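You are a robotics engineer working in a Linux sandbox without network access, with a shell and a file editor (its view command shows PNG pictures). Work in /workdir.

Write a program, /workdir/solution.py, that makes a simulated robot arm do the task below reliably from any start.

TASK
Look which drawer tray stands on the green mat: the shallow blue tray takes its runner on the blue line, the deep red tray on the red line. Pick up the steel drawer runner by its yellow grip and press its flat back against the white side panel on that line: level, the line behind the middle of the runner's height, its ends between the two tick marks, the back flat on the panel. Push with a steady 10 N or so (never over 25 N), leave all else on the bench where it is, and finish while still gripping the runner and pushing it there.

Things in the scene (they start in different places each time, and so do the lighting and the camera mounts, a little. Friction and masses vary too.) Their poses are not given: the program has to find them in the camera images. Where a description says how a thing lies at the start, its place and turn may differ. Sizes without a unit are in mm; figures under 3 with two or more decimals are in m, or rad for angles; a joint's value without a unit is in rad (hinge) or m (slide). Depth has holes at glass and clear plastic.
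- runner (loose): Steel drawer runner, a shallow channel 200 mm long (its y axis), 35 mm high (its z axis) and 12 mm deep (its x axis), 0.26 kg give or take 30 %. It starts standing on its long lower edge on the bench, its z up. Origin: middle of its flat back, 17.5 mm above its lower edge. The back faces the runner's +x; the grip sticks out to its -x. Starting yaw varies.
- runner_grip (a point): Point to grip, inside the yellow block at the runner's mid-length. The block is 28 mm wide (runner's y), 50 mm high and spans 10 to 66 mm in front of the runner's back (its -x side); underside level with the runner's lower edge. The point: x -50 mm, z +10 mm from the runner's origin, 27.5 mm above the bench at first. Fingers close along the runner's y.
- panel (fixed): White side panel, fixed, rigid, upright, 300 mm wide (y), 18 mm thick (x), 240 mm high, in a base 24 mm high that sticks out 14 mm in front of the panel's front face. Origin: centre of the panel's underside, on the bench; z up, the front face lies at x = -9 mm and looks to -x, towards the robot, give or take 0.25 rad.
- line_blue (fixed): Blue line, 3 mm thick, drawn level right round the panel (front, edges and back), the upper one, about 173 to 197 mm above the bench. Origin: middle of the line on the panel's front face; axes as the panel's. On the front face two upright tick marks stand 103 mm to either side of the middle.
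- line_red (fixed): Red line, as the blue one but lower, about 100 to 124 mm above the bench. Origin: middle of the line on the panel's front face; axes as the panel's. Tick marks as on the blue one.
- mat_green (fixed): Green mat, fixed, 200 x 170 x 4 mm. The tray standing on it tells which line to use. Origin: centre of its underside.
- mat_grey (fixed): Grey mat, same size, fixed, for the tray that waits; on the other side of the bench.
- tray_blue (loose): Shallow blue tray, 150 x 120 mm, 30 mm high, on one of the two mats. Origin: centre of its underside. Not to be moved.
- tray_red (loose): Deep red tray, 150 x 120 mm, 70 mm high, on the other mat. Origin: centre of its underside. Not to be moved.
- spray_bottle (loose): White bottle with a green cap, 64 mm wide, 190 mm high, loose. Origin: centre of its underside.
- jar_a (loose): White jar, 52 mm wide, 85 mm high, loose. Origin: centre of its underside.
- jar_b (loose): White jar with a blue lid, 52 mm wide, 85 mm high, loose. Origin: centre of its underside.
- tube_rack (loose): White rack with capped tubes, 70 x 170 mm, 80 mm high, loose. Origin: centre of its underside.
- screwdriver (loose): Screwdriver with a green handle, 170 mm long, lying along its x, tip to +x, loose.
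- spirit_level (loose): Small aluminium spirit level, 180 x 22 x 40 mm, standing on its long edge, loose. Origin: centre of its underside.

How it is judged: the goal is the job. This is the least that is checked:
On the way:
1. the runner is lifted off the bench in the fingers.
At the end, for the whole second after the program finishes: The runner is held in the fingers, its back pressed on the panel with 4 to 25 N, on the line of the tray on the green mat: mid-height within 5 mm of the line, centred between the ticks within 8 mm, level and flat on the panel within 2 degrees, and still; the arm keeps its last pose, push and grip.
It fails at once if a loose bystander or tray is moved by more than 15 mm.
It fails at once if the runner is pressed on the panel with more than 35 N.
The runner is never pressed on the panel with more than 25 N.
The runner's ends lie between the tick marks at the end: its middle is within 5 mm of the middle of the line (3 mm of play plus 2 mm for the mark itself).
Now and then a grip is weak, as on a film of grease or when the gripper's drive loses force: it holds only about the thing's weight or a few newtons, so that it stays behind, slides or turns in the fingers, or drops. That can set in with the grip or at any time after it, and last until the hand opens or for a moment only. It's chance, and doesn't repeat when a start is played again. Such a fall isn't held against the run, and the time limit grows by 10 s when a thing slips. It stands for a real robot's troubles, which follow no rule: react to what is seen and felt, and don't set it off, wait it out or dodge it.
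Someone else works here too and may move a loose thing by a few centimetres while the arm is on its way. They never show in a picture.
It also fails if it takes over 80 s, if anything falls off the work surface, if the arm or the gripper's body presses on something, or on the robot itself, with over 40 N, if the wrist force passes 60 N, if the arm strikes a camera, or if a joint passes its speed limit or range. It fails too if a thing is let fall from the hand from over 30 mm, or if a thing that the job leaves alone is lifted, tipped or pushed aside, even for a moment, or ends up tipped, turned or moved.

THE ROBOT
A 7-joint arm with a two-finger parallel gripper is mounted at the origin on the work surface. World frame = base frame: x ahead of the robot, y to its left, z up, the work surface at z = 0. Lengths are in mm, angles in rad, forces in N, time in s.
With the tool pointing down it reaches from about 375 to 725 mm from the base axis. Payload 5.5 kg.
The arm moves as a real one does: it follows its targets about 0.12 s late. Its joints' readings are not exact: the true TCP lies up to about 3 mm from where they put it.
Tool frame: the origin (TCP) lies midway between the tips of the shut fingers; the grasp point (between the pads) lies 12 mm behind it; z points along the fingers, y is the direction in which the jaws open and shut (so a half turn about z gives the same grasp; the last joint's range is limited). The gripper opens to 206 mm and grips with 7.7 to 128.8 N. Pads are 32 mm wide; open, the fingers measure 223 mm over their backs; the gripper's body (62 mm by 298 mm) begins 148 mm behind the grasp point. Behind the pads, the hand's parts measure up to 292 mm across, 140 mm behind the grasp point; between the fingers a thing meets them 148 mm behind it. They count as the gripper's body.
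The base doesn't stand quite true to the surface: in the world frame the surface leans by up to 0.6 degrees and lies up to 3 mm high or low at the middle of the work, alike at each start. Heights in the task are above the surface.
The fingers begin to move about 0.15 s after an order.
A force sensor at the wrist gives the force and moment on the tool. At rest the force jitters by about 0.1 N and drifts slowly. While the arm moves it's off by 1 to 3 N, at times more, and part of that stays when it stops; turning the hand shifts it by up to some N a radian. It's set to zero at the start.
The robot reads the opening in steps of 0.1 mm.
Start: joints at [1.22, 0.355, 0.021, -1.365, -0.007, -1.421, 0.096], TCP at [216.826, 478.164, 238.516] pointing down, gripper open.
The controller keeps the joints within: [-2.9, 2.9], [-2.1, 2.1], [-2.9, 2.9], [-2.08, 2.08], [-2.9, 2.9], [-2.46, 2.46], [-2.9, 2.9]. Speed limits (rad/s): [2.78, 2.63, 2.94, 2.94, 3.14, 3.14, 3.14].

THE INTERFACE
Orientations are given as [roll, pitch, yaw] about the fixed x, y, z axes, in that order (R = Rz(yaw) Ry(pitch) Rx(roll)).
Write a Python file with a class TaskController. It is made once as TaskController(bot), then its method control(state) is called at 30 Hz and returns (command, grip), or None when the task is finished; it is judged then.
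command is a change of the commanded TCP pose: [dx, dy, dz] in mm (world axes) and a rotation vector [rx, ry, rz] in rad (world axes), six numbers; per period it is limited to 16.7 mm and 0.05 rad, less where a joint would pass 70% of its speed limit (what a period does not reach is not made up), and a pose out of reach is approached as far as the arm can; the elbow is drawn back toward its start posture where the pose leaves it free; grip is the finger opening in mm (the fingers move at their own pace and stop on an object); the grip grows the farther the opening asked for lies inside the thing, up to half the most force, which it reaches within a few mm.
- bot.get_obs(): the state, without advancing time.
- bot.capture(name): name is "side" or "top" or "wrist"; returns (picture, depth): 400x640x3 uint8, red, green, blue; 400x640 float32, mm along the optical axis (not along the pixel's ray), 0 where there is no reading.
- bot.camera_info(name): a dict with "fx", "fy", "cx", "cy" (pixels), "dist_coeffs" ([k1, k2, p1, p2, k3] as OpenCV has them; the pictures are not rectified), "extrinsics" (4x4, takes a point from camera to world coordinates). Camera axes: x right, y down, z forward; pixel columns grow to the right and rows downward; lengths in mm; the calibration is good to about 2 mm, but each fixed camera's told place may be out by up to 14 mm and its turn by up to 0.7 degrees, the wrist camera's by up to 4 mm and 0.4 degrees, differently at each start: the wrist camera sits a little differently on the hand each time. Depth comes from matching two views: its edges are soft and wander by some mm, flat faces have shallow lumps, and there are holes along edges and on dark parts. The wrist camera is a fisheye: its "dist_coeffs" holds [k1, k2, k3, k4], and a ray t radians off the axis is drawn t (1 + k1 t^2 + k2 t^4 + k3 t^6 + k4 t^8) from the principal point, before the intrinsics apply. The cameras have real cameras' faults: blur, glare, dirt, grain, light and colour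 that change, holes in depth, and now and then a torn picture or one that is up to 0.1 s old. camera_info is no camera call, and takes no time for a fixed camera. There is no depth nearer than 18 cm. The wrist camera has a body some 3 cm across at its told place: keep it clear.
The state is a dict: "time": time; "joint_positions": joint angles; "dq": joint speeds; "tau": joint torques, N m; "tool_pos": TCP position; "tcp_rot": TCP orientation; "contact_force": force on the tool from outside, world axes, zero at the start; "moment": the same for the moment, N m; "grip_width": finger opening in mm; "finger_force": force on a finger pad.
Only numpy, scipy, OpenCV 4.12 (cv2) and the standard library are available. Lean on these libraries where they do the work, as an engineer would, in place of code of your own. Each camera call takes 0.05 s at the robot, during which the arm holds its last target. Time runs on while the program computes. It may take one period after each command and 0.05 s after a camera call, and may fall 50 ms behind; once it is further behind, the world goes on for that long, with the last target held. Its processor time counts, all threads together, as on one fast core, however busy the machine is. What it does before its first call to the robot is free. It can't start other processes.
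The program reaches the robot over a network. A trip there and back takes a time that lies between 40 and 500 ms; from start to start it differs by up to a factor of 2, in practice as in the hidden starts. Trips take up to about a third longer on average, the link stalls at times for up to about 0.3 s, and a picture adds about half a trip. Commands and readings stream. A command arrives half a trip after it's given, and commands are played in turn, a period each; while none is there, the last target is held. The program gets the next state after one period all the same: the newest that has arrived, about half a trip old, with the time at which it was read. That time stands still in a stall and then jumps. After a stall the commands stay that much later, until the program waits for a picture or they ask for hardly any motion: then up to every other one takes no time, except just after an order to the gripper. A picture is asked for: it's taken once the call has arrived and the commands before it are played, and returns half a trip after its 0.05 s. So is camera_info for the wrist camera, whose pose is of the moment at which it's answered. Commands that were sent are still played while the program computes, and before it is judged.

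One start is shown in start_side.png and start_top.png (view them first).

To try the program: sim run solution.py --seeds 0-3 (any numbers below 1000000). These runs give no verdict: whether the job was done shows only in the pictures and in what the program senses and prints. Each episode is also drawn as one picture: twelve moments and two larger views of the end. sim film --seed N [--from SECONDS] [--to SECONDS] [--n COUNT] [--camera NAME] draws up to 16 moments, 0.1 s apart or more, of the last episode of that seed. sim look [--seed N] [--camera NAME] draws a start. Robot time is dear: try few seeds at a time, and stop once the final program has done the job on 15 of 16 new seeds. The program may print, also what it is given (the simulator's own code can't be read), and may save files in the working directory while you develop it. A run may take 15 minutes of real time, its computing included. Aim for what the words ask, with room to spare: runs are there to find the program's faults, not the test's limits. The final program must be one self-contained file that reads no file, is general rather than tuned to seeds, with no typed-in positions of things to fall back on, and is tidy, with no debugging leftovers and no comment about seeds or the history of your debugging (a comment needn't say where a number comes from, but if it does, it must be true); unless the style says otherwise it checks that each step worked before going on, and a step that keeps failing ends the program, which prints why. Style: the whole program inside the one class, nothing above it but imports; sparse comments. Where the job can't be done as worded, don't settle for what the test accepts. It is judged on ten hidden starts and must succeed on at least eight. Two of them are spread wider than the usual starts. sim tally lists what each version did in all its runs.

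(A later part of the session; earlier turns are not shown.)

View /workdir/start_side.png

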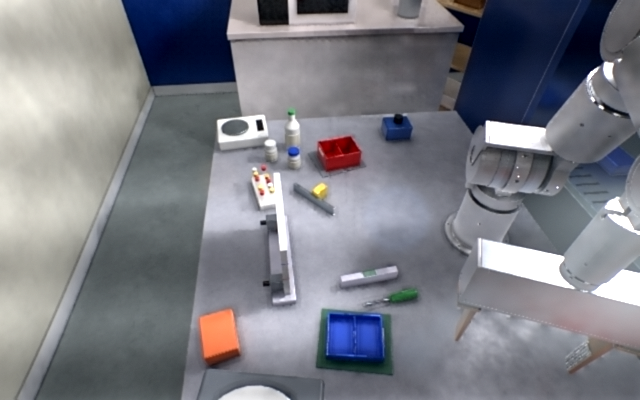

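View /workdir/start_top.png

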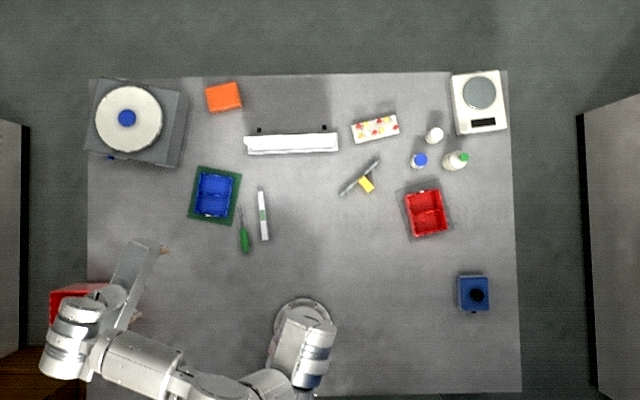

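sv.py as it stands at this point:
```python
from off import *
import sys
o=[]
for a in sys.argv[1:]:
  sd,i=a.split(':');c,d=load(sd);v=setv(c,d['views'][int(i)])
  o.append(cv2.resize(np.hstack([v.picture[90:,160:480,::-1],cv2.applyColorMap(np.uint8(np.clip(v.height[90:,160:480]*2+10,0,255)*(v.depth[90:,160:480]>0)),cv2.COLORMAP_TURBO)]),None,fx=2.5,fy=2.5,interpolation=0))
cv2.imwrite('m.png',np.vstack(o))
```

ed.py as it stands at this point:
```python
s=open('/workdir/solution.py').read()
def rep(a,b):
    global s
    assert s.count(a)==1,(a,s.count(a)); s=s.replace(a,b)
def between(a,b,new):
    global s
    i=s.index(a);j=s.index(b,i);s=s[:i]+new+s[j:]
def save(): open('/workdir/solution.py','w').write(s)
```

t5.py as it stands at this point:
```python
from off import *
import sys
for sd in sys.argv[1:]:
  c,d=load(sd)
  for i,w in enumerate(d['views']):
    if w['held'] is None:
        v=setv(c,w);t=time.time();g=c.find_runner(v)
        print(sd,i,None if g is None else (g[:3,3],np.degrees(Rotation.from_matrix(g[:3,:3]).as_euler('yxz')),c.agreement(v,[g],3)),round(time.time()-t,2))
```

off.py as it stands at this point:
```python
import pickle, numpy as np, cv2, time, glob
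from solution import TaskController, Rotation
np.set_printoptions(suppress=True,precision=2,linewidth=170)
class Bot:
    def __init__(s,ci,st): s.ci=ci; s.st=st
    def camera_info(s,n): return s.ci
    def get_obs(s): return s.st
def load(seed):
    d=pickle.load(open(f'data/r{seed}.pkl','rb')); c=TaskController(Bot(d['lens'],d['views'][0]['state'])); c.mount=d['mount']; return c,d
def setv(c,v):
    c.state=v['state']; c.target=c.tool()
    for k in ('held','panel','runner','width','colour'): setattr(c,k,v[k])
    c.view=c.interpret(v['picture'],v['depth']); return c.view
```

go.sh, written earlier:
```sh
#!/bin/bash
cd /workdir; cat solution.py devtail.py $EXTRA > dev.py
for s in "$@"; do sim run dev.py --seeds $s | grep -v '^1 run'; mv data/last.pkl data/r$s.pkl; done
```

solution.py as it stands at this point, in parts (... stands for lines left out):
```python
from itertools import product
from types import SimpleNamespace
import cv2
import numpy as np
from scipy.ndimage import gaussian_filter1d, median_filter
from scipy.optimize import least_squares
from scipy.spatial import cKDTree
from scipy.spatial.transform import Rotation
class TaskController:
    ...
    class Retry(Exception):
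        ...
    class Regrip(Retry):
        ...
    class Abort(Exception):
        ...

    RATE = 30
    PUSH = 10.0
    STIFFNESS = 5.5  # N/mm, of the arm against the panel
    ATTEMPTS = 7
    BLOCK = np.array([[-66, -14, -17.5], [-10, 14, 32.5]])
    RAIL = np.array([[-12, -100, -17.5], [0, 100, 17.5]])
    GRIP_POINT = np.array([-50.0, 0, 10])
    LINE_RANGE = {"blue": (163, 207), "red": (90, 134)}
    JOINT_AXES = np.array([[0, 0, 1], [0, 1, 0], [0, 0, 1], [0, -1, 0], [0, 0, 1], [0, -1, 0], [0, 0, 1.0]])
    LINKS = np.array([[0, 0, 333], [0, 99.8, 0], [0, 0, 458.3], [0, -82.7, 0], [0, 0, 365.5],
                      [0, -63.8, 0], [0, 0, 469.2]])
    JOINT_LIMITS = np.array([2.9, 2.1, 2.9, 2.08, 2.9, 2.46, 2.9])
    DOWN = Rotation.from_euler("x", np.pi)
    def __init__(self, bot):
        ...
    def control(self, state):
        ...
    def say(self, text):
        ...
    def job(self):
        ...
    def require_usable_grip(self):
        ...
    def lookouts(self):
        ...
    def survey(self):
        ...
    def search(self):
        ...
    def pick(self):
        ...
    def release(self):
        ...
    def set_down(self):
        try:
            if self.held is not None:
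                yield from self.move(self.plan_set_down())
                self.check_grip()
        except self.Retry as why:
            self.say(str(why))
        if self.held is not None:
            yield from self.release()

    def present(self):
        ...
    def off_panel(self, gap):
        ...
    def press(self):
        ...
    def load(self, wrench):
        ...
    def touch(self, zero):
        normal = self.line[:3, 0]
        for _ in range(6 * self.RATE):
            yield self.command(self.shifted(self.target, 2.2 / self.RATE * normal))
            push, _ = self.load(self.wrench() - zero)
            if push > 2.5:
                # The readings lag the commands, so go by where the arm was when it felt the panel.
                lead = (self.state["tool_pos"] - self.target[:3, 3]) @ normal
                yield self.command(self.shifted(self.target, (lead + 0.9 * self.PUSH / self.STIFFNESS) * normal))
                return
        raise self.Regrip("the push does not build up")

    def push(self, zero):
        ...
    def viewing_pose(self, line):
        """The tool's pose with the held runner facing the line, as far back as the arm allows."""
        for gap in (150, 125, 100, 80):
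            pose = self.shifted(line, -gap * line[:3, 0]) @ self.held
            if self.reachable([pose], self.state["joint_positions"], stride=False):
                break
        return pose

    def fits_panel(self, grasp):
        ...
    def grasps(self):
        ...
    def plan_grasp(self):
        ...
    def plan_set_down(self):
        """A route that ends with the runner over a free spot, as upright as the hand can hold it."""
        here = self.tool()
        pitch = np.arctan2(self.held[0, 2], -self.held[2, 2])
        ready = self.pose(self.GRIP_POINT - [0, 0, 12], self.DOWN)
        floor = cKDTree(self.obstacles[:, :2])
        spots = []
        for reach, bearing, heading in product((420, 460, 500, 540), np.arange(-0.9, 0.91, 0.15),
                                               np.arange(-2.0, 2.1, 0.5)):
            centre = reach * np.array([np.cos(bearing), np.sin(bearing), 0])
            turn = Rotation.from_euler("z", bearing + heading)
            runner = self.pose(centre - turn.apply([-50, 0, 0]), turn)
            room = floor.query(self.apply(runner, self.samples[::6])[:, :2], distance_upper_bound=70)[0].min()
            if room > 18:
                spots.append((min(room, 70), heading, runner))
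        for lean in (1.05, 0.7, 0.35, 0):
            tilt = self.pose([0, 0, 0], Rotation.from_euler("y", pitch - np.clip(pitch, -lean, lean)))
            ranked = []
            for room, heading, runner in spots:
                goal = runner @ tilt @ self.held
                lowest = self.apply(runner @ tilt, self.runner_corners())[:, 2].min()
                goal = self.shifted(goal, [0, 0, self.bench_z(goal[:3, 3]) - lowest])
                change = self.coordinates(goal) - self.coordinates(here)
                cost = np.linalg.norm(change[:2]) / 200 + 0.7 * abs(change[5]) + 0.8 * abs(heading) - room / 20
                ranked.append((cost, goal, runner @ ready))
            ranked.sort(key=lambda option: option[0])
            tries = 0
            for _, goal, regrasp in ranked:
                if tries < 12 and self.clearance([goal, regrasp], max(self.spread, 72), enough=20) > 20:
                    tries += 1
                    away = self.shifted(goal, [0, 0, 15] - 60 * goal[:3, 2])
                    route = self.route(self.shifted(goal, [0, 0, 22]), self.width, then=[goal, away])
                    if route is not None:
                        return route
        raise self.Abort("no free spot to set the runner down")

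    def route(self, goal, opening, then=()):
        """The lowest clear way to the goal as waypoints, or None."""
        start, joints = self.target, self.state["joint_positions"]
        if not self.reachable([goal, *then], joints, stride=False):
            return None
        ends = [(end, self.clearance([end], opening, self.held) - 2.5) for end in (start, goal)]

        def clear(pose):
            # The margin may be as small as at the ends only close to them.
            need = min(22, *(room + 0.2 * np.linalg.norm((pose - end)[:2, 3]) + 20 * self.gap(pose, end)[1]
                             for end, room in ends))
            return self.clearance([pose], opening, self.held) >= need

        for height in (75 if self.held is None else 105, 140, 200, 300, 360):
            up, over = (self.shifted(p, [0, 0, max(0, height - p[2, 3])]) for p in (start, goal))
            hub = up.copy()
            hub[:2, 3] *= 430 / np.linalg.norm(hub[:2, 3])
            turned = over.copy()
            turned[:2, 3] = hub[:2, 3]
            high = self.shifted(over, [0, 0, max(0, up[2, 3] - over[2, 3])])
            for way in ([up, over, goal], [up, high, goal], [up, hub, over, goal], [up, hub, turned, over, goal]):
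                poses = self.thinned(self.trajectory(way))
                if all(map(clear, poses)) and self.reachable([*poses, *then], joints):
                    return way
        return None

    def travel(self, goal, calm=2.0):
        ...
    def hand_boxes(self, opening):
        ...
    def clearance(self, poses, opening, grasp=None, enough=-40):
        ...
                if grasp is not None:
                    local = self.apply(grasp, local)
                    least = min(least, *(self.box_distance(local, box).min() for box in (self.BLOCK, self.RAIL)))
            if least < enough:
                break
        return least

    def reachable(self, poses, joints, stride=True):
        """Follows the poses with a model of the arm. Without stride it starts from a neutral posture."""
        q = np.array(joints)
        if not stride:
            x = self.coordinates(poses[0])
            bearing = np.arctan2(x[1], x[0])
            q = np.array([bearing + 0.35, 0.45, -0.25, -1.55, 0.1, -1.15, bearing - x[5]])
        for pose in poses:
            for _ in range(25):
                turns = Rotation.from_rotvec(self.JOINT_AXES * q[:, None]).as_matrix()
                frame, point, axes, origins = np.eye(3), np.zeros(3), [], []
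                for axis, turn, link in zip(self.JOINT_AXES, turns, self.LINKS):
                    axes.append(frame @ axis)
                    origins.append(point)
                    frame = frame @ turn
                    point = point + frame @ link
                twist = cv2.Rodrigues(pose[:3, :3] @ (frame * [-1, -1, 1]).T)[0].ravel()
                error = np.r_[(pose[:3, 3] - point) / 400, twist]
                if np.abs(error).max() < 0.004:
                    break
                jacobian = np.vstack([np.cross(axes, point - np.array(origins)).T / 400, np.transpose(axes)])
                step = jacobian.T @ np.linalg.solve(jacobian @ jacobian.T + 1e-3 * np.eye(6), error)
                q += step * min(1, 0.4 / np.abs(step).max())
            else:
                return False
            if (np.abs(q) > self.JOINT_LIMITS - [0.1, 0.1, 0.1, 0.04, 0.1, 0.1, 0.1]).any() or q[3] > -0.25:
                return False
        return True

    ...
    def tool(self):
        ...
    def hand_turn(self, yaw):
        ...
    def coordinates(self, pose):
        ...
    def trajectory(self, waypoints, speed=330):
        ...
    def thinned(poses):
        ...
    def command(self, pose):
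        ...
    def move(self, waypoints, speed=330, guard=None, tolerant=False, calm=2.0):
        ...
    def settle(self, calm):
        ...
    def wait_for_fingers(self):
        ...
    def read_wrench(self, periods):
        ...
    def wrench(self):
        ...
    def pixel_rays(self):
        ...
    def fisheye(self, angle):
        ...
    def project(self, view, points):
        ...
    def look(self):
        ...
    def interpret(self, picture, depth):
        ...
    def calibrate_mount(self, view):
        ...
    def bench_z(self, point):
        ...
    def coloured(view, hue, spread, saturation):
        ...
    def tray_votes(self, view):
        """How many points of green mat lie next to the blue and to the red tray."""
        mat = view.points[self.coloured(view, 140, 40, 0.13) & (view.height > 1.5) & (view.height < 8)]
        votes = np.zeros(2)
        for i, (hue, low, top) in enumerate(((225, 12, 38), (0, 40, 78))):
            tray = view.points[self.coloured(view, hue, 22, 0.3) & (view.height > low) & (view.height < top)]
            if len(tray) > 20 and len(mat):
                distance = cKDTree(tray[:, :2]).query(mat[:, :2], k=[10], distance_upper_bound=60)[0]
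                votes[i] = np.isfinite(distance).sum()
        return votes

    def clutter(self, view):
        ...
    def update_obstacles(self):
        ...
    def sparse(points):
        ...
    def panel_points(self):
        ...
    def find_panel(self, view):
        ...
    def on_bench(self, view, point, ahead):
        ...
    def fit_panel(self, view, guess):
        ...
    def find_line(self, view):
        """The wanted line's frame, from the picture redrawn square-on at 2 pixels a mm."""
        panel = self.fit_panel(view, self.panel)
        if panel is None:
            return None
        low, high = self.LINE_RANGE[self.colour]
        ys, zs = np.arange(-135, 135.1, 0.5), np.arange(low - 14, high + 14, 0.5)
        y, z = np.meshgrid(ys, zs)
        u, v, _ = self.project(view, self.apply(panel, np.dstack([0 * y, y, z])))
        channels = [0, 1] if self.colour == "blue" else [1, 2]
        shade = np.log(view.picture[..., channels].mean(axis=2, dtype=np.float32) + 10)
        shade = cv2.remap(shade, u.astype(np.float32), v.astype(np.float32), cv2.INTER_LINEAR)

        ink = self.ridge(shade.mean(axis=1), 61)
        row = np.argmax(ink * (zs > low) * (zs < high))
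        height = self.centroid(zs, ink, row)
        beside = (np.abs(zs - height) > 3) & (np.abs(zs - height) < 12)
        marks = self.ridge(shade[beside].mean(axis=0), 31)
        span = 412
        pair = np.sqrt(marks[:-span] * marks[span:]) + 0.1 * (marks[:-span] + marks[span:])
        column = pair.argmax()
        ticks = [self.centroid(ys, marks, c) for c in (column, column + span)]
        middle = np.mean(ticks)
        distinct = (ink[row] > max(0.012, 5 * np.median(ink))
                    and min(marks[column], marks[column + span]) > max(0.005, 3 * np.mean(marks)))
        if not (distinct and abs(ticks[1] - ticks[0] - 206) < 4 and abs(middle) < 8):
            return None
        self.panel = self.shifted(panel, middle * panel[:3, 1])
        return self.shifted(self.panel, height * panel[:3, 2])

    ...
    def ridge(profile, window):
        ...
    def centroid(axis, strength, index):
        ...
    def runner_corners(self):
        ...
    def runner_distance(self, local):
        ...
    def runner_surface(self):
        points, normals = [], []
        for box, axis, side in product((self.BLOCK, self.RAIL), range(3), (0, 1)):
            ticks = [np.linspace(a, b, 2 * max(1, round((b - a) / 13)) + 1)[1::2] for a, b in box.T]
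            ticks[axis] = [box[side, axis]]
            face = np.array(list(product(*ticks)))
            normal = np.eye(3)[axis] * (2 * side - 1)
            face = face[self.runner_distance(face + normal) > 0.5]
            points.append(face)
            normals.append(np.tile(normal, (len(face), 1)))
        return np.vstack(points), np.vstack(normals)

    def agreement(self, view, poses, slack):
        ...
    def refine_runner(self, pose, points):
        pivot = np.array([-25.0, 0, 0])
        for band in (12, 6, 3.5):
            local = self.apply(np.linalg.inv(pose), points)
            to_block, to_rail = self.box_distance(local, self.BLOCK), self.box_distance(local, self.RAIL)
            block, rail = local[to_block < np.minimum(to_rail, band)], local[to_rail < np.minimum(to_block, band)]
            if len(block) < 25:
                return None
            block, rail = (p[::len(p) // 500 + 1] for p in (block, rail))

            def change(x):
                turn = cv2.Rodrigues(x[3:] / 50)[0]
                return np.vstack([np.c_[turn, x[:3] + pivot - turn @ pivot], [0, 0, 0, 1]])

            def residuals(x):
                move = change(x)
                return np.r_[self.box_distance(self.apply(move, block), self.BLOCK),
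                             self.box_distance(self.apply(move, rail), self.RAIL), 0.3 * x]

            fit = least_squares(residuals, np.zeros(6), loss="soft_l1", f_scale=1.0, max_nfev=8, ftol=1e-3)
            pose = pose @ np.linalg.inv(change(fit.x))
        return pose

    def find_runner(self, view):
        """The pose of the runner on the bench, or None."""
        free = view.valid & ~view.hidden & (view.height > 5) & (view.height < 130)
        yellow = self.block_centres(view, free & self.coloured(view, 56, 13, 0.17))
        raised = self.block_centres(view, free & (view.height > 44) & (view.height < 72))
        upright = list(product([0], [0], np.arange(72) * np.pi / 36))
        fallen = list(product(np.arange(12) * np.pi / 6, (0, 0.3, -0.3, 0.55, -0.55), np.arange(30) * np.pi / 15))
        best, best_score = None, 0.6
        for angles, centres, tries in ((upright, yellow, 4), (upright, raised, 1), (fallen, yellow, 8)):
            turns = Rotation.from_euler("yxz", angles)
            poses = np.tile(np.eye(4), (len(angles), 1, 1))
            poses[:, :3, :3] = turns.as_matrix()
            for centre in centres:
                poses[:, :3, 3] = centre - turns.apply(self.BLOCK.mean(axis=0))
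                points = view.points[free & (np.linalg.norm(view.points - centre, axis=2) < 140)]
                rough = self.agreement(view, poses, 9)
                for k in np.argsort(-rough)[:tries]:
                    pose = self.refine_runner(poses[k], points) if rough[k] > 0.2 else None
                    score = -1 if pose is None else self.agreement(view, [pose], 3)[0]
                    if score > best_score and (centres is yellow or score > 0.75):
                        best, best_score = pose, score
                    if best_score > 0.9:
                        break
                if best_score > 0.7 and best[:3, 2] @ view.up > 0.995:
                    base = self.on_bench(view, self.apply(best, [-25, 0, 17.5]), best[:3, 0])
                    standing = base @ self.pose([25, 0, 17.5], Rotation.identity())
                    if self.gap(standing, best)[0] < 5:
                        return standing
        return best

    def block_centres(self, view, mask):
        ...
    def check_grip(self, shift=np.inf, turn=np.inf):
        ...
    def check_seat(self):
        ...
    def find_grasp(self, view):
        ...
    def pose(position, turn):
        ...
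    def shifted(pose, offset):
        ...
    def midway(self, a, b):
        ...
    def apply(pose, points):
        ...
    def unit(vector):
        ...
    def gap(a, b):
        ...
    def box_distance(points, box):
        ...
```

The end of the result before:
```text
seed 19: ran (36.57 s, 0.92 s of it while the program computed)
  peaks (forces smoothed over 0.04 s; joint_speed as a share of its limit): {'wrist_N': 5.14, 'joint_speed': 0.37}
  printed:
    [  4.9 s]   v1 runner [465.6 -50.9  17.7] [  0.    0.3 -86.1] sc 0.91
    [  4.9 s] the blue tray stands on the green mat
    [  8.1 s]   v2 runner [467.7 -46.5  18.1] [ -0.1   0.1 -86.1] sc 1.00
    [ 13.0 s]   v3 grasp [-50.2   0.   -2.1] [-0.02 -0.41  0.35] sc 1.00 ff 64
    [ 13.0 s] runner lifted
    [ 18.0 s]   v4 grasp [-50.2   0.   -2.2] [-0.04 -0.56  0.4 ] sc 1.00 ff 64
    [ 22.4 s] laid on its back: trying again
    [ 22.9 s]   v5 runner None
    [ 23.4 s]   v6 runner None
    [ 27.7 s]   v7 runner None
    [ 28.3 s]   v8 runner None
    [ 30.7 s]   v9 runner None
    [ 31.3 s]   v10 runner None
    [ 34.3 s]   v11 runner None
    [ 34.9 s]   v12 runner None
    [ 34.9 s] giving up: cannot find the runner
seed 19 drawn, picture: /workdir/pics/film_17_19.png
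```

```bash
cd /workdir; python3 sv.py 19:5 19:7 19:9
```

View /workdir/m.png

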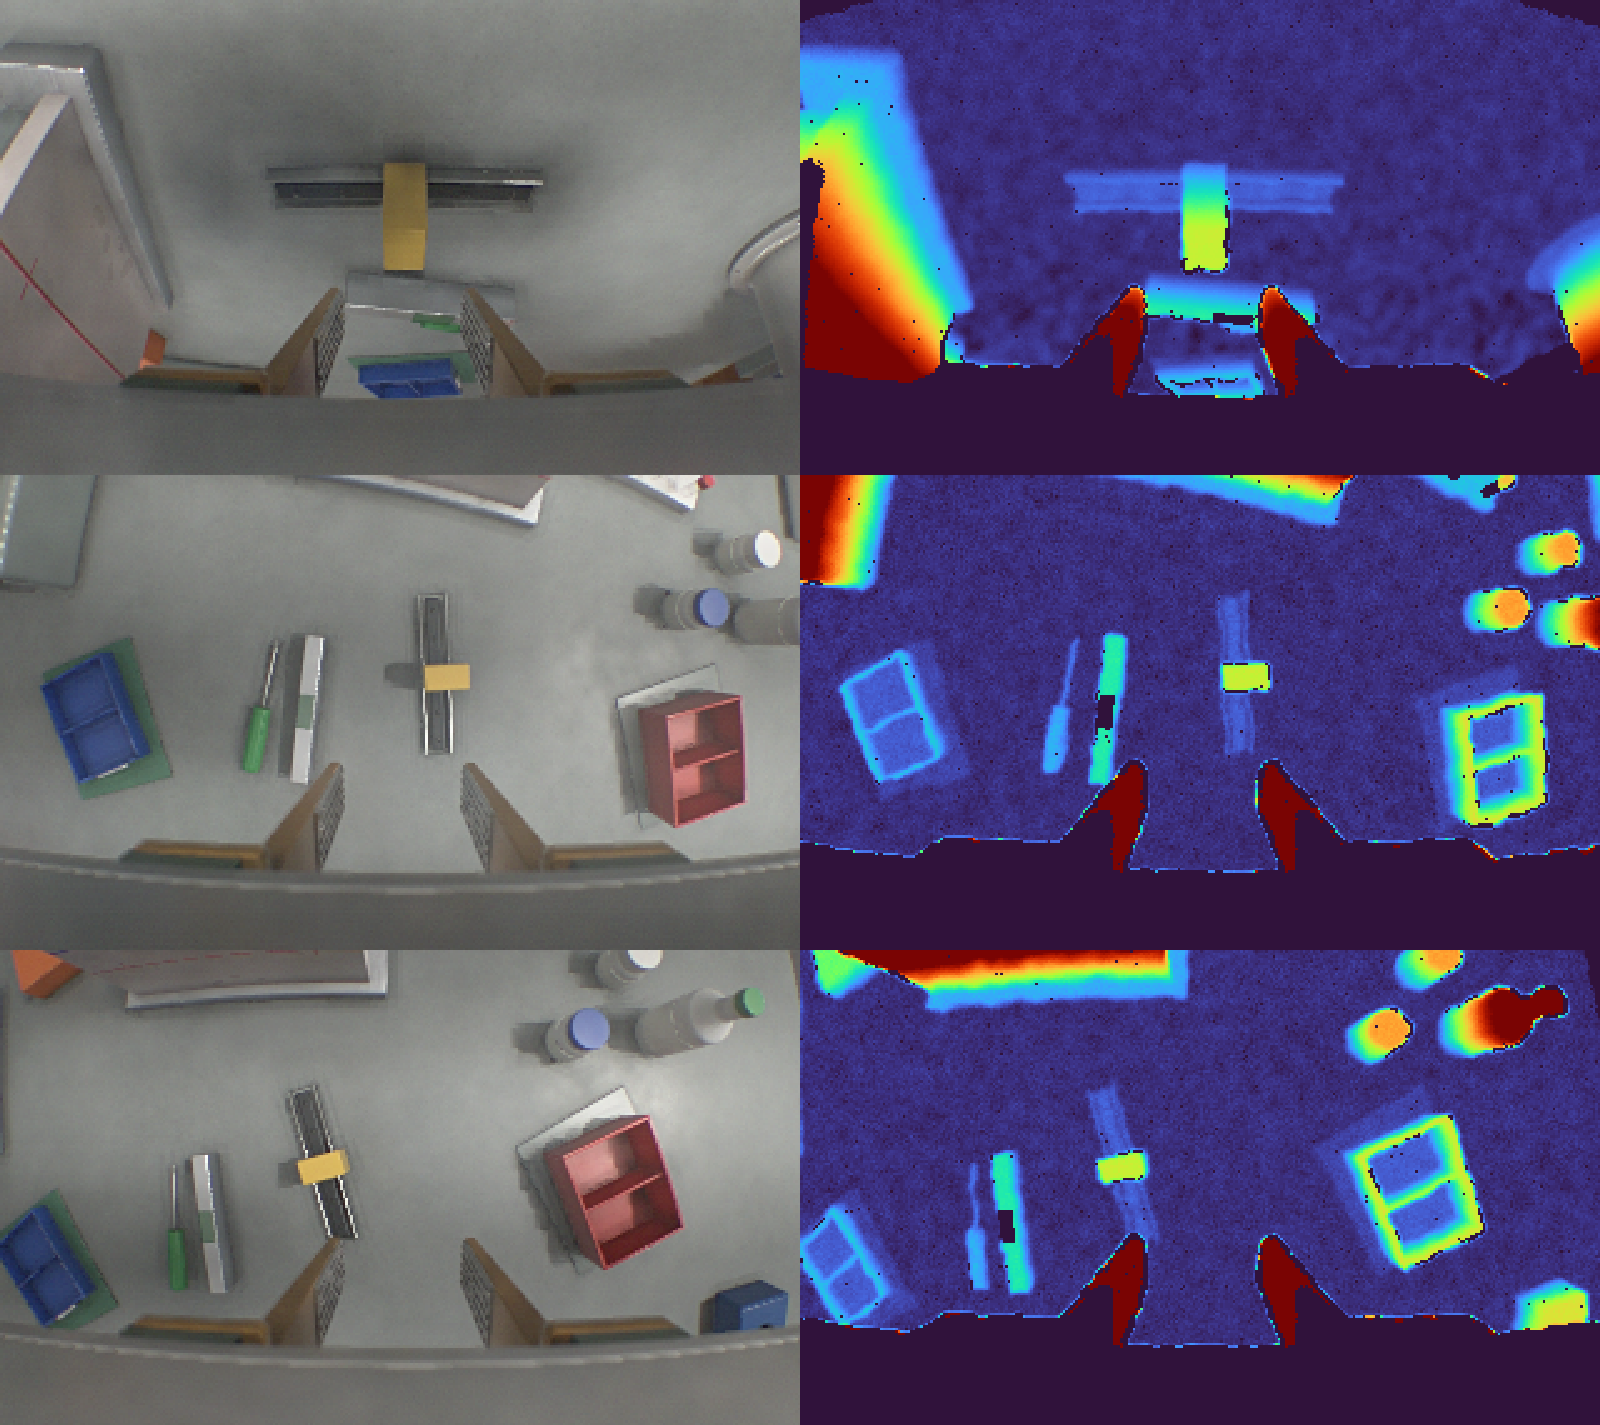

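```bash
cd /workdir; python3 - <<'E'
from ed import *
rep("    GRIP_POINT =","    CHANNEL_SINK = 4  # how far the channel's floor seems to lie behind its rims\n    GRIP_POINT =")
rep('''            points.append(face)
''','''            if box is self.RAIL and axis == side == 0:
                face[:, 0] += self.CHANNEL_SINK
            points.append(face)
''')
rep('''            if len(block) < 25:''','''            rail[(rail[:, 0] < -4) & (np.abs(rail[:, 2]) < 12), 0] -= self.CHANNEL_SINK
            if len(block) < 25:''')
rep("self.coloured(view, 56, 13, 0.17)","self.coloured(view, 53, 19, 0.17)")
between("        upright = list(","            turns = Rotation.from_euler(\"yxz\"",'''        upright, on_back = (list(product([pitch], [0], np.arange(72) * np.pi / 36)) for pitch in (0, np.pi / 2))
        askew = list(product(np.arange(12) * np.pi / 6, (0, 0.3, -0.3, 0.55, -0.55), np.arange(30) * np.pi / 15))
        best, best_score = None, 0.6
        for angles, centres, tries in ((upright, yellow, 4), (on_back, yellow, 4), (upright, raised, 1),
                                       (askew, yellow, 8)):
''')
rep('''                rough = self.agreement(view, poses, 9)
''','''                if angles is on_back:
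                    poses[:, 2, 3] = view.level - poses[:, :2, 3] @ view.up[:2]
                rough = self.agreement(view, poses, 4 if angles is on_back else 9)
''')
rep("                    if best_score > 0.9:\n                        break\n","                    if best_score > 0.9:\n                        break\n")
rep('''                        return standing
''','''                        return standing
                if best_score > 0.85:
                    return best
''')
save()
E
python3 t5.py 19 27 | head -20; python3 - <<'E'
from off import *
for f in sorted(glob.glob('data/r*.pkl')):
    sd=f[6:-4];c,d=load(sd);o=[]
    for w in d['views'][1:3]:
        v=setv(c,w);r=c.find_runner(v)
        L=c.apply(np.linalg.inv(r),v.points);m=(abs(L-[-38,0,32.5])<[22,9,4]).all(2)
        o+=[*np.percentile(v.hue[m],[10,90]),np.percentile(v.saturation[m],10),c.agreement(v,[r],3)[0]]
    print(sd,np.array(o),c.tray_votes(setv(c,d['views'][0])),c.tray_votes(setv(c,d['views'][1])))
E
```

```text
19 0 None 0.03
19 1 (array([465.5 , -48.48,  17.7 ]), array([  0.03,   0.26, -85.91]), array([0.87])) 0.03
19 2 (array([466.61, -46.29,  18.1 ]), array([ -0.07,   0.05, -86.06]), array([1.])) 0.03
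19 5 (array([466.07, -38.95,   1.22]), array([ 89.48,  -0.08, -85.97]), array([0.89])) 0.09
19 6 (array([465.56, -38.08,   1.09]), array([ 89.6 ,   0.  , -86.28]), array([0.91])) 0.07
19 7 (array([467.99, -42.12,   0.2 ]), array([ 90.08,   0.39, -85.75]), array([0.82])) 0.25
19 8 (array([467.94, -42.68,   0.24]), array([ 90.63,   0.19, -87.31]), array([0.73])) 0.25
19 9 (array([467.64, -40.32,  -0.71]), array([ 90.34,   0.14, -86.8 ]), array([1.])) 0.03
19 10 (array([468.03, -41.  ,  -0.52]), array([ 89.1 ,   0.35, -86.73]), array([0.81])) 0.32
19 11 (array([467.93, -42.58,   0.49]), array([ 89.59,   0.32, -86.49]), array([0.91])) 0.03
19 12 (array([467.35, -42.84,   0.76]), array([ 90.23,   0.48, -86.21]), array([0.9])) 0.04
27 0 None 0.03
27 1 (array([520.27,   8.99,  20.11]), array([   0.08,    0.28, -165.04]), array([0.87])) 0.06
27 2 (array([494.07,  30.56,  18.6 ]), array([   0.1 ,    0.21, -165.4 ]), array([0.94])) 0.04
27 3 (array([494.15,  30.23,  20.17]), array([   0.26,    0.22, -165.11]), array([0.88])) 0.07
27 5 (array([495.94,  31.24,  19.41]), array([   0.17,    0.23, -164.55]), array([0.89])) 0.07
27 6 (array([496.45,  30.97,  19.29]), array([   0.18,    0.21, -164.12]), array([0.93])) 0.03
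27 10 (array([503.5 , -22.91,  19.43]), array([  0.  ,   0.39, -29.44]), array([0.91])) 0.07
27 11 (array([500.99, -22.94,  18.99]), array([ -0.04,  -0.13, -29.03]), array([1.])) 0.03
0 [56.32 57.49  0.38  0.97 58.46 58.7   0.2   0.86] [  0. 946.] [ 0. 41.]
11 [55.19 55.87  0.46  0.91 52.79 53.9   0.49  1.  ] [622.   0.] [645.   0.]
19 [38.74 39.83  0.47  0.87 39.62 40.88  0.51  1.  ] [1030.    0.] [575.   0.]
2 [45.06 45.44  0.52  0.83 45.02 45.8   0.5   1.  ] [  0. 453.] [ 0. 21.]
25 [41.27 41.86  0.52  0.83 41.3  41.95  0.55  0.8 ] [  0. 838.] [  0. 521.]
27 [52.28 53.42  0.38  0.87 52.22 53.63  0.42  0.94] [   0. 1016.] [  0. 455.]
3 [42.34 42.7   0.55  0.83 42.35 46.09  0.53  1.  ] [1077.    0.] [466.   0.]
36 [48.73 50.5   0.5   0.87 48.1  49.7   0.54  0.95] [957.   0.] [404.   0.]
4 [47.79 48.91  0.52  0.96 43.4  44.29  0.54  1.  ] [  0. 883.] [  0. 417.]
5 [45.51 46.47  0.54  0.92 46.13 46.97  0.53  1.  ] [549.   0.] [364.   0.]
8 [54.67 55.04  0.44  0.93 49.89 51.35  0.53  1.  ] [   0. 1290.] [  0. 153.]
```

```bash
cd /workdir; python3 - <<'E'
from ed import *
rep("CHANNEL_SINK = 4","CHANNEL_SINK = 2.5")
rep("self.coloured(view, 53, 19, 0.17)","self.coloured(view, 52, 23, 0.15)")
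rep("self.coloured(view, hue, 22, 0.3)","self.coloured(view, hue, 32, 0.25)")
rep("(askew, yellow, 8)):","(on_back, raised, 1), (askew, yellow, 8)):")
save()
E
python3 t5.py 19 | head -20; EXTRA=x3.py ./go.sh 19
```

```text
19 0 None 0.06
19 1 (array([465.59, -49.31,  17.7 ]), array([  0.03,   0.26, -85.92]), array([0.96])) 0.03
19 2 (array([467.5 , -46.25,  18.1 ]), array([ -0.07,   0.05, -86.05]), array([1.])) 0.04
19 5 (array([466.  , -39.11,   0.26]), array([ 89.16,  -0.14, -85.94]), array([0.92])) 0.06
19 6 (array([465.75, -38.28,   0.13]), array([ 89.15,  -0.13, -86.34]), array([0.92])) 0.04
19 7 (array([468.41, -42.49,  -1.04]), array([ 87.95,   0.43, -86.83]), array([0.75])) 0.39
19 8 (array([467.86, -42.61,  -0.91]), array([ 88.94,   0.14, -86.69]), array([0.73])) 0.38
19 9 (array([467.65, -40.58,  -2.04]), array([ 88.78,   0.15, -86.88]), array([0.91])) 0.05
19 10 (array([467.68, -40.89,  -1.97]), array([ 87.62,   0.2 , -86.1 ]), array([0.86])) 0.08
19 11 (array([467.78, -42.67,  -0.66]), array([ 88.96,   0.31, -86.61]), array([0.92])) 0.04
19 12 (array([467.29, -45.72,  -0.35]), array([76.71, -0.3 , 92.26]), array([0.87])) 0.48
seed 19: ran (61.73 s, 0.65 s of it while the program computed)
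  peaks (forces smoothed over 0.04 s; joint_speed as a share of its limit): {'wrist_N': 9.49, 'joint_speed': 0.37}
  printed:
    [  4.9 s]   v1 runner [465.6 -49.3  17.7] [  0.    0.3 -85.9] sc 0.96
    [  4.9 s] the blue tray stands on the green mat
    [  8.1 s]   v2 runner [467.6 -46.2  18.1] [ -0.1   0.  -86. ] sc 1.00
    [ 13.0 s]   v3 grasp [-50.    0.   -0.7] [ 0.06 -2.92  0.43] sc 1.00 ff 64
    [ 13.0 s] runner lifted
    [ 18.0 s]   v4 grasp [-50.    0.   -0.7] [ 0.08 -2.87  0.6 ] sc 1.00 ff 64
    [ 22.4 s] laid on its back: trying again
    [ 22.9 s]   v5 runner [466.1 -33.8   0.2] [ 89.3  -0.1 -85.7] sc 0.92
    [ 25.0 s]   v6 runner [465.2 -33.3   0.2] [ 89.2  -0.4 -86. ] sc 0.93
    [ 29.6 s]   v7 grasp [-43.2   0.   -0.6] [ -0.14 -34.94   0.19] sc 0.92 ff 64
    [ 29.6 s] runner lifted
    [ 29.6 s] this hold does not suit the panel: gripping anew
    [ 34.7 s]   v8 grasp [-43.1   0.   -0.6] [ -0.09 -35.02   0.22] sc 0.92 ff 64
    [ 39.1 s]   v9 runner [463.  -50.7  20. ] [ -0.2   0.7 -86. ] sc 0.92
    [ 42.0 s]   v10 runner [458.9 -49.3  17.6] [ -0.1  -0.  -85.9] sc 1.00
    [ 46.8 s]   v11 grasp [-49.3   0.   -2.9] [-0.18 -0.35 -0.05] sc 1.00 ff 64
    [ 46.8 s] runner lifted
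    [ 50.7 s]   v12 grasp [-49.2   0.   -2.8] [-0.12 -0.18 -0.05] sc 1.00 ff 64
    [ 50.7 s]   v12 line [704.7   1.9 194.2] [  0.08  -0.27 -13.15]
    [ 51.1 s]   v13 grasp [-49.3   0.   -2.9] [-0.21 -0.43 -0.04] sc 1.00 ff 64
    [ 51.1 s]   v13 line [704.6   2.1 194.3] [  0.08  -0.28 -13.16]
    [ 53.8 s]   v14 grasp [-49.2   0.   -2.8] [-0.16 -0.3  -0.  ] sc 1.00 ff 64
    [ 58.6 s] seat 0.2 0.20 325
    [ 58.9 s] push 9.6 at -11 miss [-0.1 -0.4  0.2]
    [ 59.1 s] push 9.6 at -10 miss [-0.1 -0.4  0.2]
    [ 59.3 s] push 9.6 at -13 miss [-0.1 -0.4  0.2]
    [ 59.5 s] push 9.6 at -15 miss [-0.1 -0.4  0.2]
    [ 60.0 s] seat 0.2 0.25 324
    [ 60.1 s] runner pressed on the blue line with 9.7 N, 0.4 mm from its middle
seed 19 drawn, picture: /workdir/pics/film_18_19.png
```

```bash
cd /workdir; python3 - <<'E'
from ed import *
rep('''            turns = Rotation.from_euler("yxz", angles)
''','''            if angles is askew and best_score > 0.7:
                break
            turns = Rotation.from_euler("yxz", angles)
''')
rep("self.route(self.shifted(goal, [0, 0, 22]), self.width, then","self.route(self.shifted(goal, [0, 0, 40]), self.width, then")
rep("yield from self.move(self.plan_set_down())","yield from self.move(self.plan_set_down(), guard=20, tolerant=True)")
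rep("range(6 * self.RATE)","range(5 * self.RATE)")
rep('''for end in (start, goal)]
''','''for end in (start, goal)]
        if ends[1][1] < -2:
            return None
''')
rep('''            if self.reachable([pose], self.state["joint_positions"], stride=False):
''','''            if self.reachable([pose]) and self.clearance([pose], self.width, self.held) > 10:
''')
rep("if not self.reachable([goal, *then], joints, stride=False):","if not self.reachable([goal, *then]):")
between("    def reachable(","            x = self.coordinates(poses[0])",'''    def reachable(self, poses, joints=None):
        """Follows the poses with a model of the arm, from the given joints or else from a usual posture."""
        q = np.array(joints)
        if joints is None:
''')
save()
E
sed 's/^        if not (distinct and/        print("   ink %.3f/%.4f ticks %.3f %.3f /%.4f span %.1f middle %.1f"%(ink[row],np.median(ink),marks[column],marks[column+span],np.mean(marks),ticks[1]-ticks[0],middle))\n&/' solution.py > sol_dbg.py
cat > t6.py <<'E'
import off,sol_dbg;off.TaskController=sol_dbg.TaskController
from off import *
import sys
for f in sorted(glob.glob('data/r*.pkl')):
    sd=f[6:-4]
    if sys.argv[1:] and sd not in sys.argv[1:]: continue
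    c,d=load(sd)
    for w in d['views']:
        if w['held'] is None: continue
        c.state=w['state'];g=(np.linalg.inv(w['panel'])@c.tool())[:3,3]
        if -215<g[0]<-120 and abs(g[1])<25 and g[2]>90:
            v=setv(c,w);print(sd,c.colour,end='');c.find_line(v)
E
python3 t6.py
```

```text
sed: -e expression #1, char 60: unknown option to 's'
Traceback (most recent call last):
  File "/workdir/t6.py", line 1, in <module>
    import off,sol_dbg;off.TaskController=sol_dbg.TaskController
                                          ^^^^^^^^^^^^^^^^^^^^^^
AttributeError: module 'sol_dbg' has no attribute 'TaskController'
```

```bash
cd /workdir; cat > mkdbg.sh <<'E'
sed 's#^        if not (distinct and#        print("   ink %.3f/%.4f ticks %.3f %.3f /%.4f span %.1f middle %.1f"%(ink[row],np.median(ink),marks[column],marks[column+span],np.mean(marks),ticks[1]-ticks[0],middle))\n&#' solution.py > sol_dbg.py
E
sh mkdbg.sh; python3 t6.py; ./go.sh 9 18 26 35 | grep -v ' v[0-9]* grasp'
```

```text
0 red   ink 0.282/0.0000 ticks 0.287 0.225 /0.0065 span 206.3 middle -0.1
0 red   ink 0.284/0.0000 ticks 0.267 0.229 /0.0064 span 206.1 middle -0.2
11 blue   ink 0.278/0.0000 ticks 0.343 0.259 /0.0080 span 206.5 middle -0.2
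11 blue   ink 0.282/0.0000 ticks 0.356 0.249 /0.0082 span 206.5 middle 0.4
19 blue   ink 0.235/0.0000 ticks 0.162 0.265 /0.0064 span 206.8 middle 0.7
19 blue   ink 0.230/0.0000 ticks 0.162 0.272 /0.0061 span 206.5 middle 0.3
2 red   ink 0.230/0.0000 ticks 0.373 0.132 /0.0065 span 205.5 middle -0.0
2 red   ink 0.231/0.0000 ticks 0.346 0.142 /0.0063 span 205.6 middle 0.0
25 red   ink 0.229/0.0000 ticks 0.230 0.201 /0.0055 span 206.4 middle -0.2
25 red   ink 0.222/0.0000 ticks 0.227 0.214 /0.0060 span 206.3 middle -0.2
27 red   ink 0.209/0.0000 ticks 0.157 0.208 /0.0053 span 205.4 middle 0.4
27 red   ink 0.202/0.0000 ticks 0.158 0.227 /0.0053 span 205.5 middle 0.2
27 red   ink 0.187/0.0000 ticks 0.154 0.184 /0.0046 span 205.4 middle -0.3
3 blue   ink 0.334/0.0000 ticks 0.395 0.318 /0.0093 span 205.6 middle 0.7
3 blue   ink 0.336/0.0000 ticks 0.423 0.309 /0.0093 span 205.8 middle 0.9
36 blue   ink 0.245/0.0000 ticks 0.327 0.275 /0.0082 span 206.5 middle -0.1
36 blue   ink 0.250/0.0000 ticks 0.337 0.263 /0.0079 span 206.5 middle -0.3
4 red   ink 0.262/0.0000 ticks 0.313 0.186 /0.0058 span 205.9 middle -0.5
4 red   ink 0.254/0.0000 ticks 0.283 0.194 /0.0059 span 206.1 middle -0.9
4 red   ink 0.238/0.0000 ticks 0.266 0.180 /0.0054 span 205.9 middle -0.2
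4 red   ink 0.254/0.0000 ticks 0.319 0.189 /0.0063 span 206.1 middle -0.7
5 blue   ink 0.332/0.0000 ticks 0.388 0.308 /0.0090 span 206.4 middle -0.4
5 blue   ink 0.358/0.0000 ticks 0.423 0.373 /0.0107 span 206.4 middle -0.2
5 blue   ink 0.350/0.0001 ticks 0.370 0.325 /0.0091 span 206.4 middle -0.3
5 blue   ink 0.352/0.0000 ticks 0.365 0.404 /0.0101 span 206.4 middle 0.4
seed 9: ran (36.72 s, 0.39 s of it while the program computed)
  peaks (forces smoothed over 0.04 s; joint_speed as a share of its limit): {'wrist_N': 18.45, 'joint_speed': 0.5}; upsets: ['runner was moved 22 mm at 5.5 s']
  printed:
    [  4.2 s]   v1 runner [523.7 -56.9  20.9] [-0.1 -0.2 58.8] sc 0.95
    [  4.2 s] the red tray stands on the green mat
    [  6.9 s]   v2 runner [506.7 -65.6  19.9] [-0.3 -0.  58.8] sc 1.00
    [  6.9 s] the runner is not where it was: planning again
    [  8.7 s]   v3 runner [505.7 -65.2  20. ] [-0.3 -0.  58.9] sc 1.00
    [ 12.9 s] runner lifted
    [ 17.0 s]   v5 line [684.8  24.1 115.2] [-0.01 -0.23  7.81]
    [ 17.4 s]   v6 line [684.8  24.1 115. ] [-0.02 -0.24  7.77]
    [ 24.1 s] seat 1.2 0.09 324
    [ 24.4 s] push 11.3 at -66 miss [-0.   0.   1.2]
    [ 25.5 s] seat 1.2 0.27 323
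    [ 25.8 s] push 14.6 at -20 miss [ 0.  -0.1  1.2]
    [ 26.9 s] seat 0.9 0.23 323
    [ 27.1 s] push 18.3 at -14 miss [ 0.  -0.1  0.9]
    [ 28.3 s] seat 0.7 0.50 317
    [ 28.5 s] push 1.8 at -89 miss [-0.1  0.6  0.7]
    [ 29.6 s] seat 0.6 0.53 323
    [ 29.9 s] push 11.6 at -29 miss [-0.   0.1  0.6]
    [ 30.1 s] push 11.6 at -29 miss [-0.   0.1  0.6]
    [ 30.4 s] push 11.5 at -30 miss [-0.   0.1  0.6]
    [ 30.6 s] push 13.4 at -24 miss [-0.   0.1  0.6]
    [ 31.0 s] seat 0.2 0.11 323
    [ 32.3 s] seat 0.2 0.18 322
    [ 32.5 s] push 5.0 at -62 miss [-0.   0.1  0.2]
    [ 33.7 s] seat -0.0 0.01 324
    [ 33.9 s] push 10.8 at -33 miss [-0.   0.1 -0. ]
    [ 34.2 s] push 10.8 at -33 miss [-0.   0.1 -0. ]
    [ 34.4 s] push 10.8 at -33 miss [-0.   0.1 -0. ]
    [ 34.6 s] push 10.8 at -32 miss [-0.   0.1 -0. ]
    [ 35.0 s] seat 0.2 0.41 324
    [ 35.1 s] runner pressed on the red line with 10.7 N, 0.2 mm from its middle
seed 9 drawn, picture: /workdir/pics/film_19_9.png
seed 18: ran (40.13 s, 0.44 s of it while the program computed)
  peaks (forces smoothed over 0.04 s; joint_speed as a share of its limit): {'wrist_N': 20.19, 'joint_speed': 0.45}; upsets: ['runner was moved 35 mm at 5.8 s']
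  printed:
    [  4.6 s]   v1 runner [506.    2.9  22. ] [-0.   0.  66.8] sc 0.87
    [  4.6 s] the blue tray stands on the green mat
    [  7.3 s]   v2 runner [537.9  21.6  21.6] [-0.  -0.  66.5] sc 1.00
    [  7.3 s] the runner is not where it was: planning again
    [  9.1 s]   v3 runner [538.1  22.1  22. ] [-0.  -0.  66.1] sc 1.00
    [ 13.1 s] runner lifted
    [ 16.8 s]   v5 line [688.9 -56.4 193.7] [  0.09  -0.04 -12.35]
    [ 17.2 s]   v6 line [688.6 -56.7 193.1] [  0.06   0.03 -12.36]
    [ 24.2 s] seat 0.8 -0.38 323
    [ 24.4 s] push 12.6 at -14 miss [0.1 0.3 0.8]
    [ 25.6 s] seat 1.1 0.50 322
    [ 25.8 s] push 18.8 at -4 miss [0.1 0.4 1.1]
    [ 26.9 s] seat 0.1 -0.24 321
    [ 27.1 s] push 5.0 at -36 miss [0.1 0.2 0.1]
    [ 28.3 s] seat 0.2 0.18 315
    [ 28.5 s] push 16.7 at -9 miss [0.1 0.4 0.2]
    [ 29.6 s] seat 0.2 -0.26 317
    [ 29.9 s] push 6.0 at -32 miss [0.1 0.4 0.2]
    [ 31.0 s] seat 0.4 0.19 310
    [ 31.2 s] push 15.5 at -7 miss [0.1 0.5 0.4]
    [ 32.4 s] seat 0.6 0.23 321
    [ 32.7 s] push 6.5 at -41 miss [0.1 0.4 0.6]
    [ 33.7 s] seat 0.3 0.02 313
    [ 34.0 s] push 11.1 at -20 miss [0.1 0.4 0.3]
    [ 34.2 s] push 11.2 at -20 miss [0.1 0.4 0.3]
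    [ 34.5 s] push 13.3 at -18 miss [0.1 0.4 0.3]
    [ 34.7 s] push 14.2 at -16 miss [0.1 0.4 0.3]
    [ 35.8 s] seat 0.6 0.35 319
    [ 36.1 s] push 4.8 at -42 miss [0.1 0.4 0.6]
    [ 37.2 s] seat 0.7 0.36 329
    [ 37.4 s] push 10.4 at -22 miss [0.1 0.3 0.7]
    [ 37.7 s] push 10.4 at -21 miss [0.1 0.3 0.7]
    [ 37.9 s] push 10.4 at -21 miss [0.1 0.3 0.7]
    [ 38.1 s] push 10.4 at -21 miss [0.1 0.3 0.7]
    [ 38.5 s] seat 0.5 0.23 326
    [ 38.6 s] runner pressed on the blue line with 12.9 N, 0.6 mm from its middle
seed 18 drawn, picture: /workdir/pics/film_20_18.png
seed 26: ran (27.16 s, 0.46 s of it while the program computed)
  peaks (forces smoothed over 0.04 s; joint_speed as a share of its limit): {'wrist_N': 13.94, 'joint_speed': 0.52}
  printed:
    [  4.6 s]   v1 runner [ 577.4 -136.2   22.2] [-0.1  0.2 70. ] sc 0.96
    [  4.6 s] the blue tray stands on the green mat
    [  7.7 s]   v2 runner [ 580.9 -135.8   21.2] [ 0.1  0.2 70. ] sc 1.00
    [ 12.2 s] runner lifted
    [ 16.0 s]   v4 line [705.  -43.3 192. ] [0.23 0.1  5.51]
    [ 16.5 s]   v5 line [704.4 -43.4 191.6] [0.24 0.17 5.51]
    [ 24.0 s] seat 0.1 -0.01 321
    [ 24.2 s] push 10.7 at -58 miss [-0.   0.1  0.1]
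    [ 24.4 s] push 10.7 at -58 miss [-0.   0.1  0.1]
    [ 24.6 s] push 11.3 at -53 miss [-0.   0.1  0.1]
    [ 24.9 s] push 12.2 at -48 miss [-0.   0.1  0.1]
    [ 25.4 s] seat -0.2 -0.12 321
    [ 25.5 s] runner pressed on the blue line with 13.8 N, 0.2 mm from its middle
seed 26 drawn, picture: /workdir/pics/film_21_26.png
seed 35: ran (13.25 s, 0.62 s of it while the program computed)
  peaks (forces smoothed over 0.04 s; joint_speed as a share of its limit): {'wrist_N': 2.13, 'joint_speed': 0.49}; upsets: ['runner was moved 22 mm at 5.5 s']
  printed:
    [  4.2 s]   v1 runner [ 573.1 -180.3   15.4] [ -0.2  -0.1 132.9] sc 0.97
    [  4.2 s] the blue tray stands on the green mat
    [  8.0 s]   v2 runner [ 578.2 -201.2   15.4] [  0.    0.1 133.1] sc 1.00
    [  8.0 s] the runner is not where it was: planning again
    [ 11.5 s]   v3 runner [670.2 462.3  27.6] [ -1.7  -2.8 165.6] sc 0.94
    [ 11.5 s] the runner is not where it was: planning again
    [ 11.5 s] giving up: no clear way to grip the runner
seed 35 drawn, picture: /workdir/pics/film_22_35.png
```

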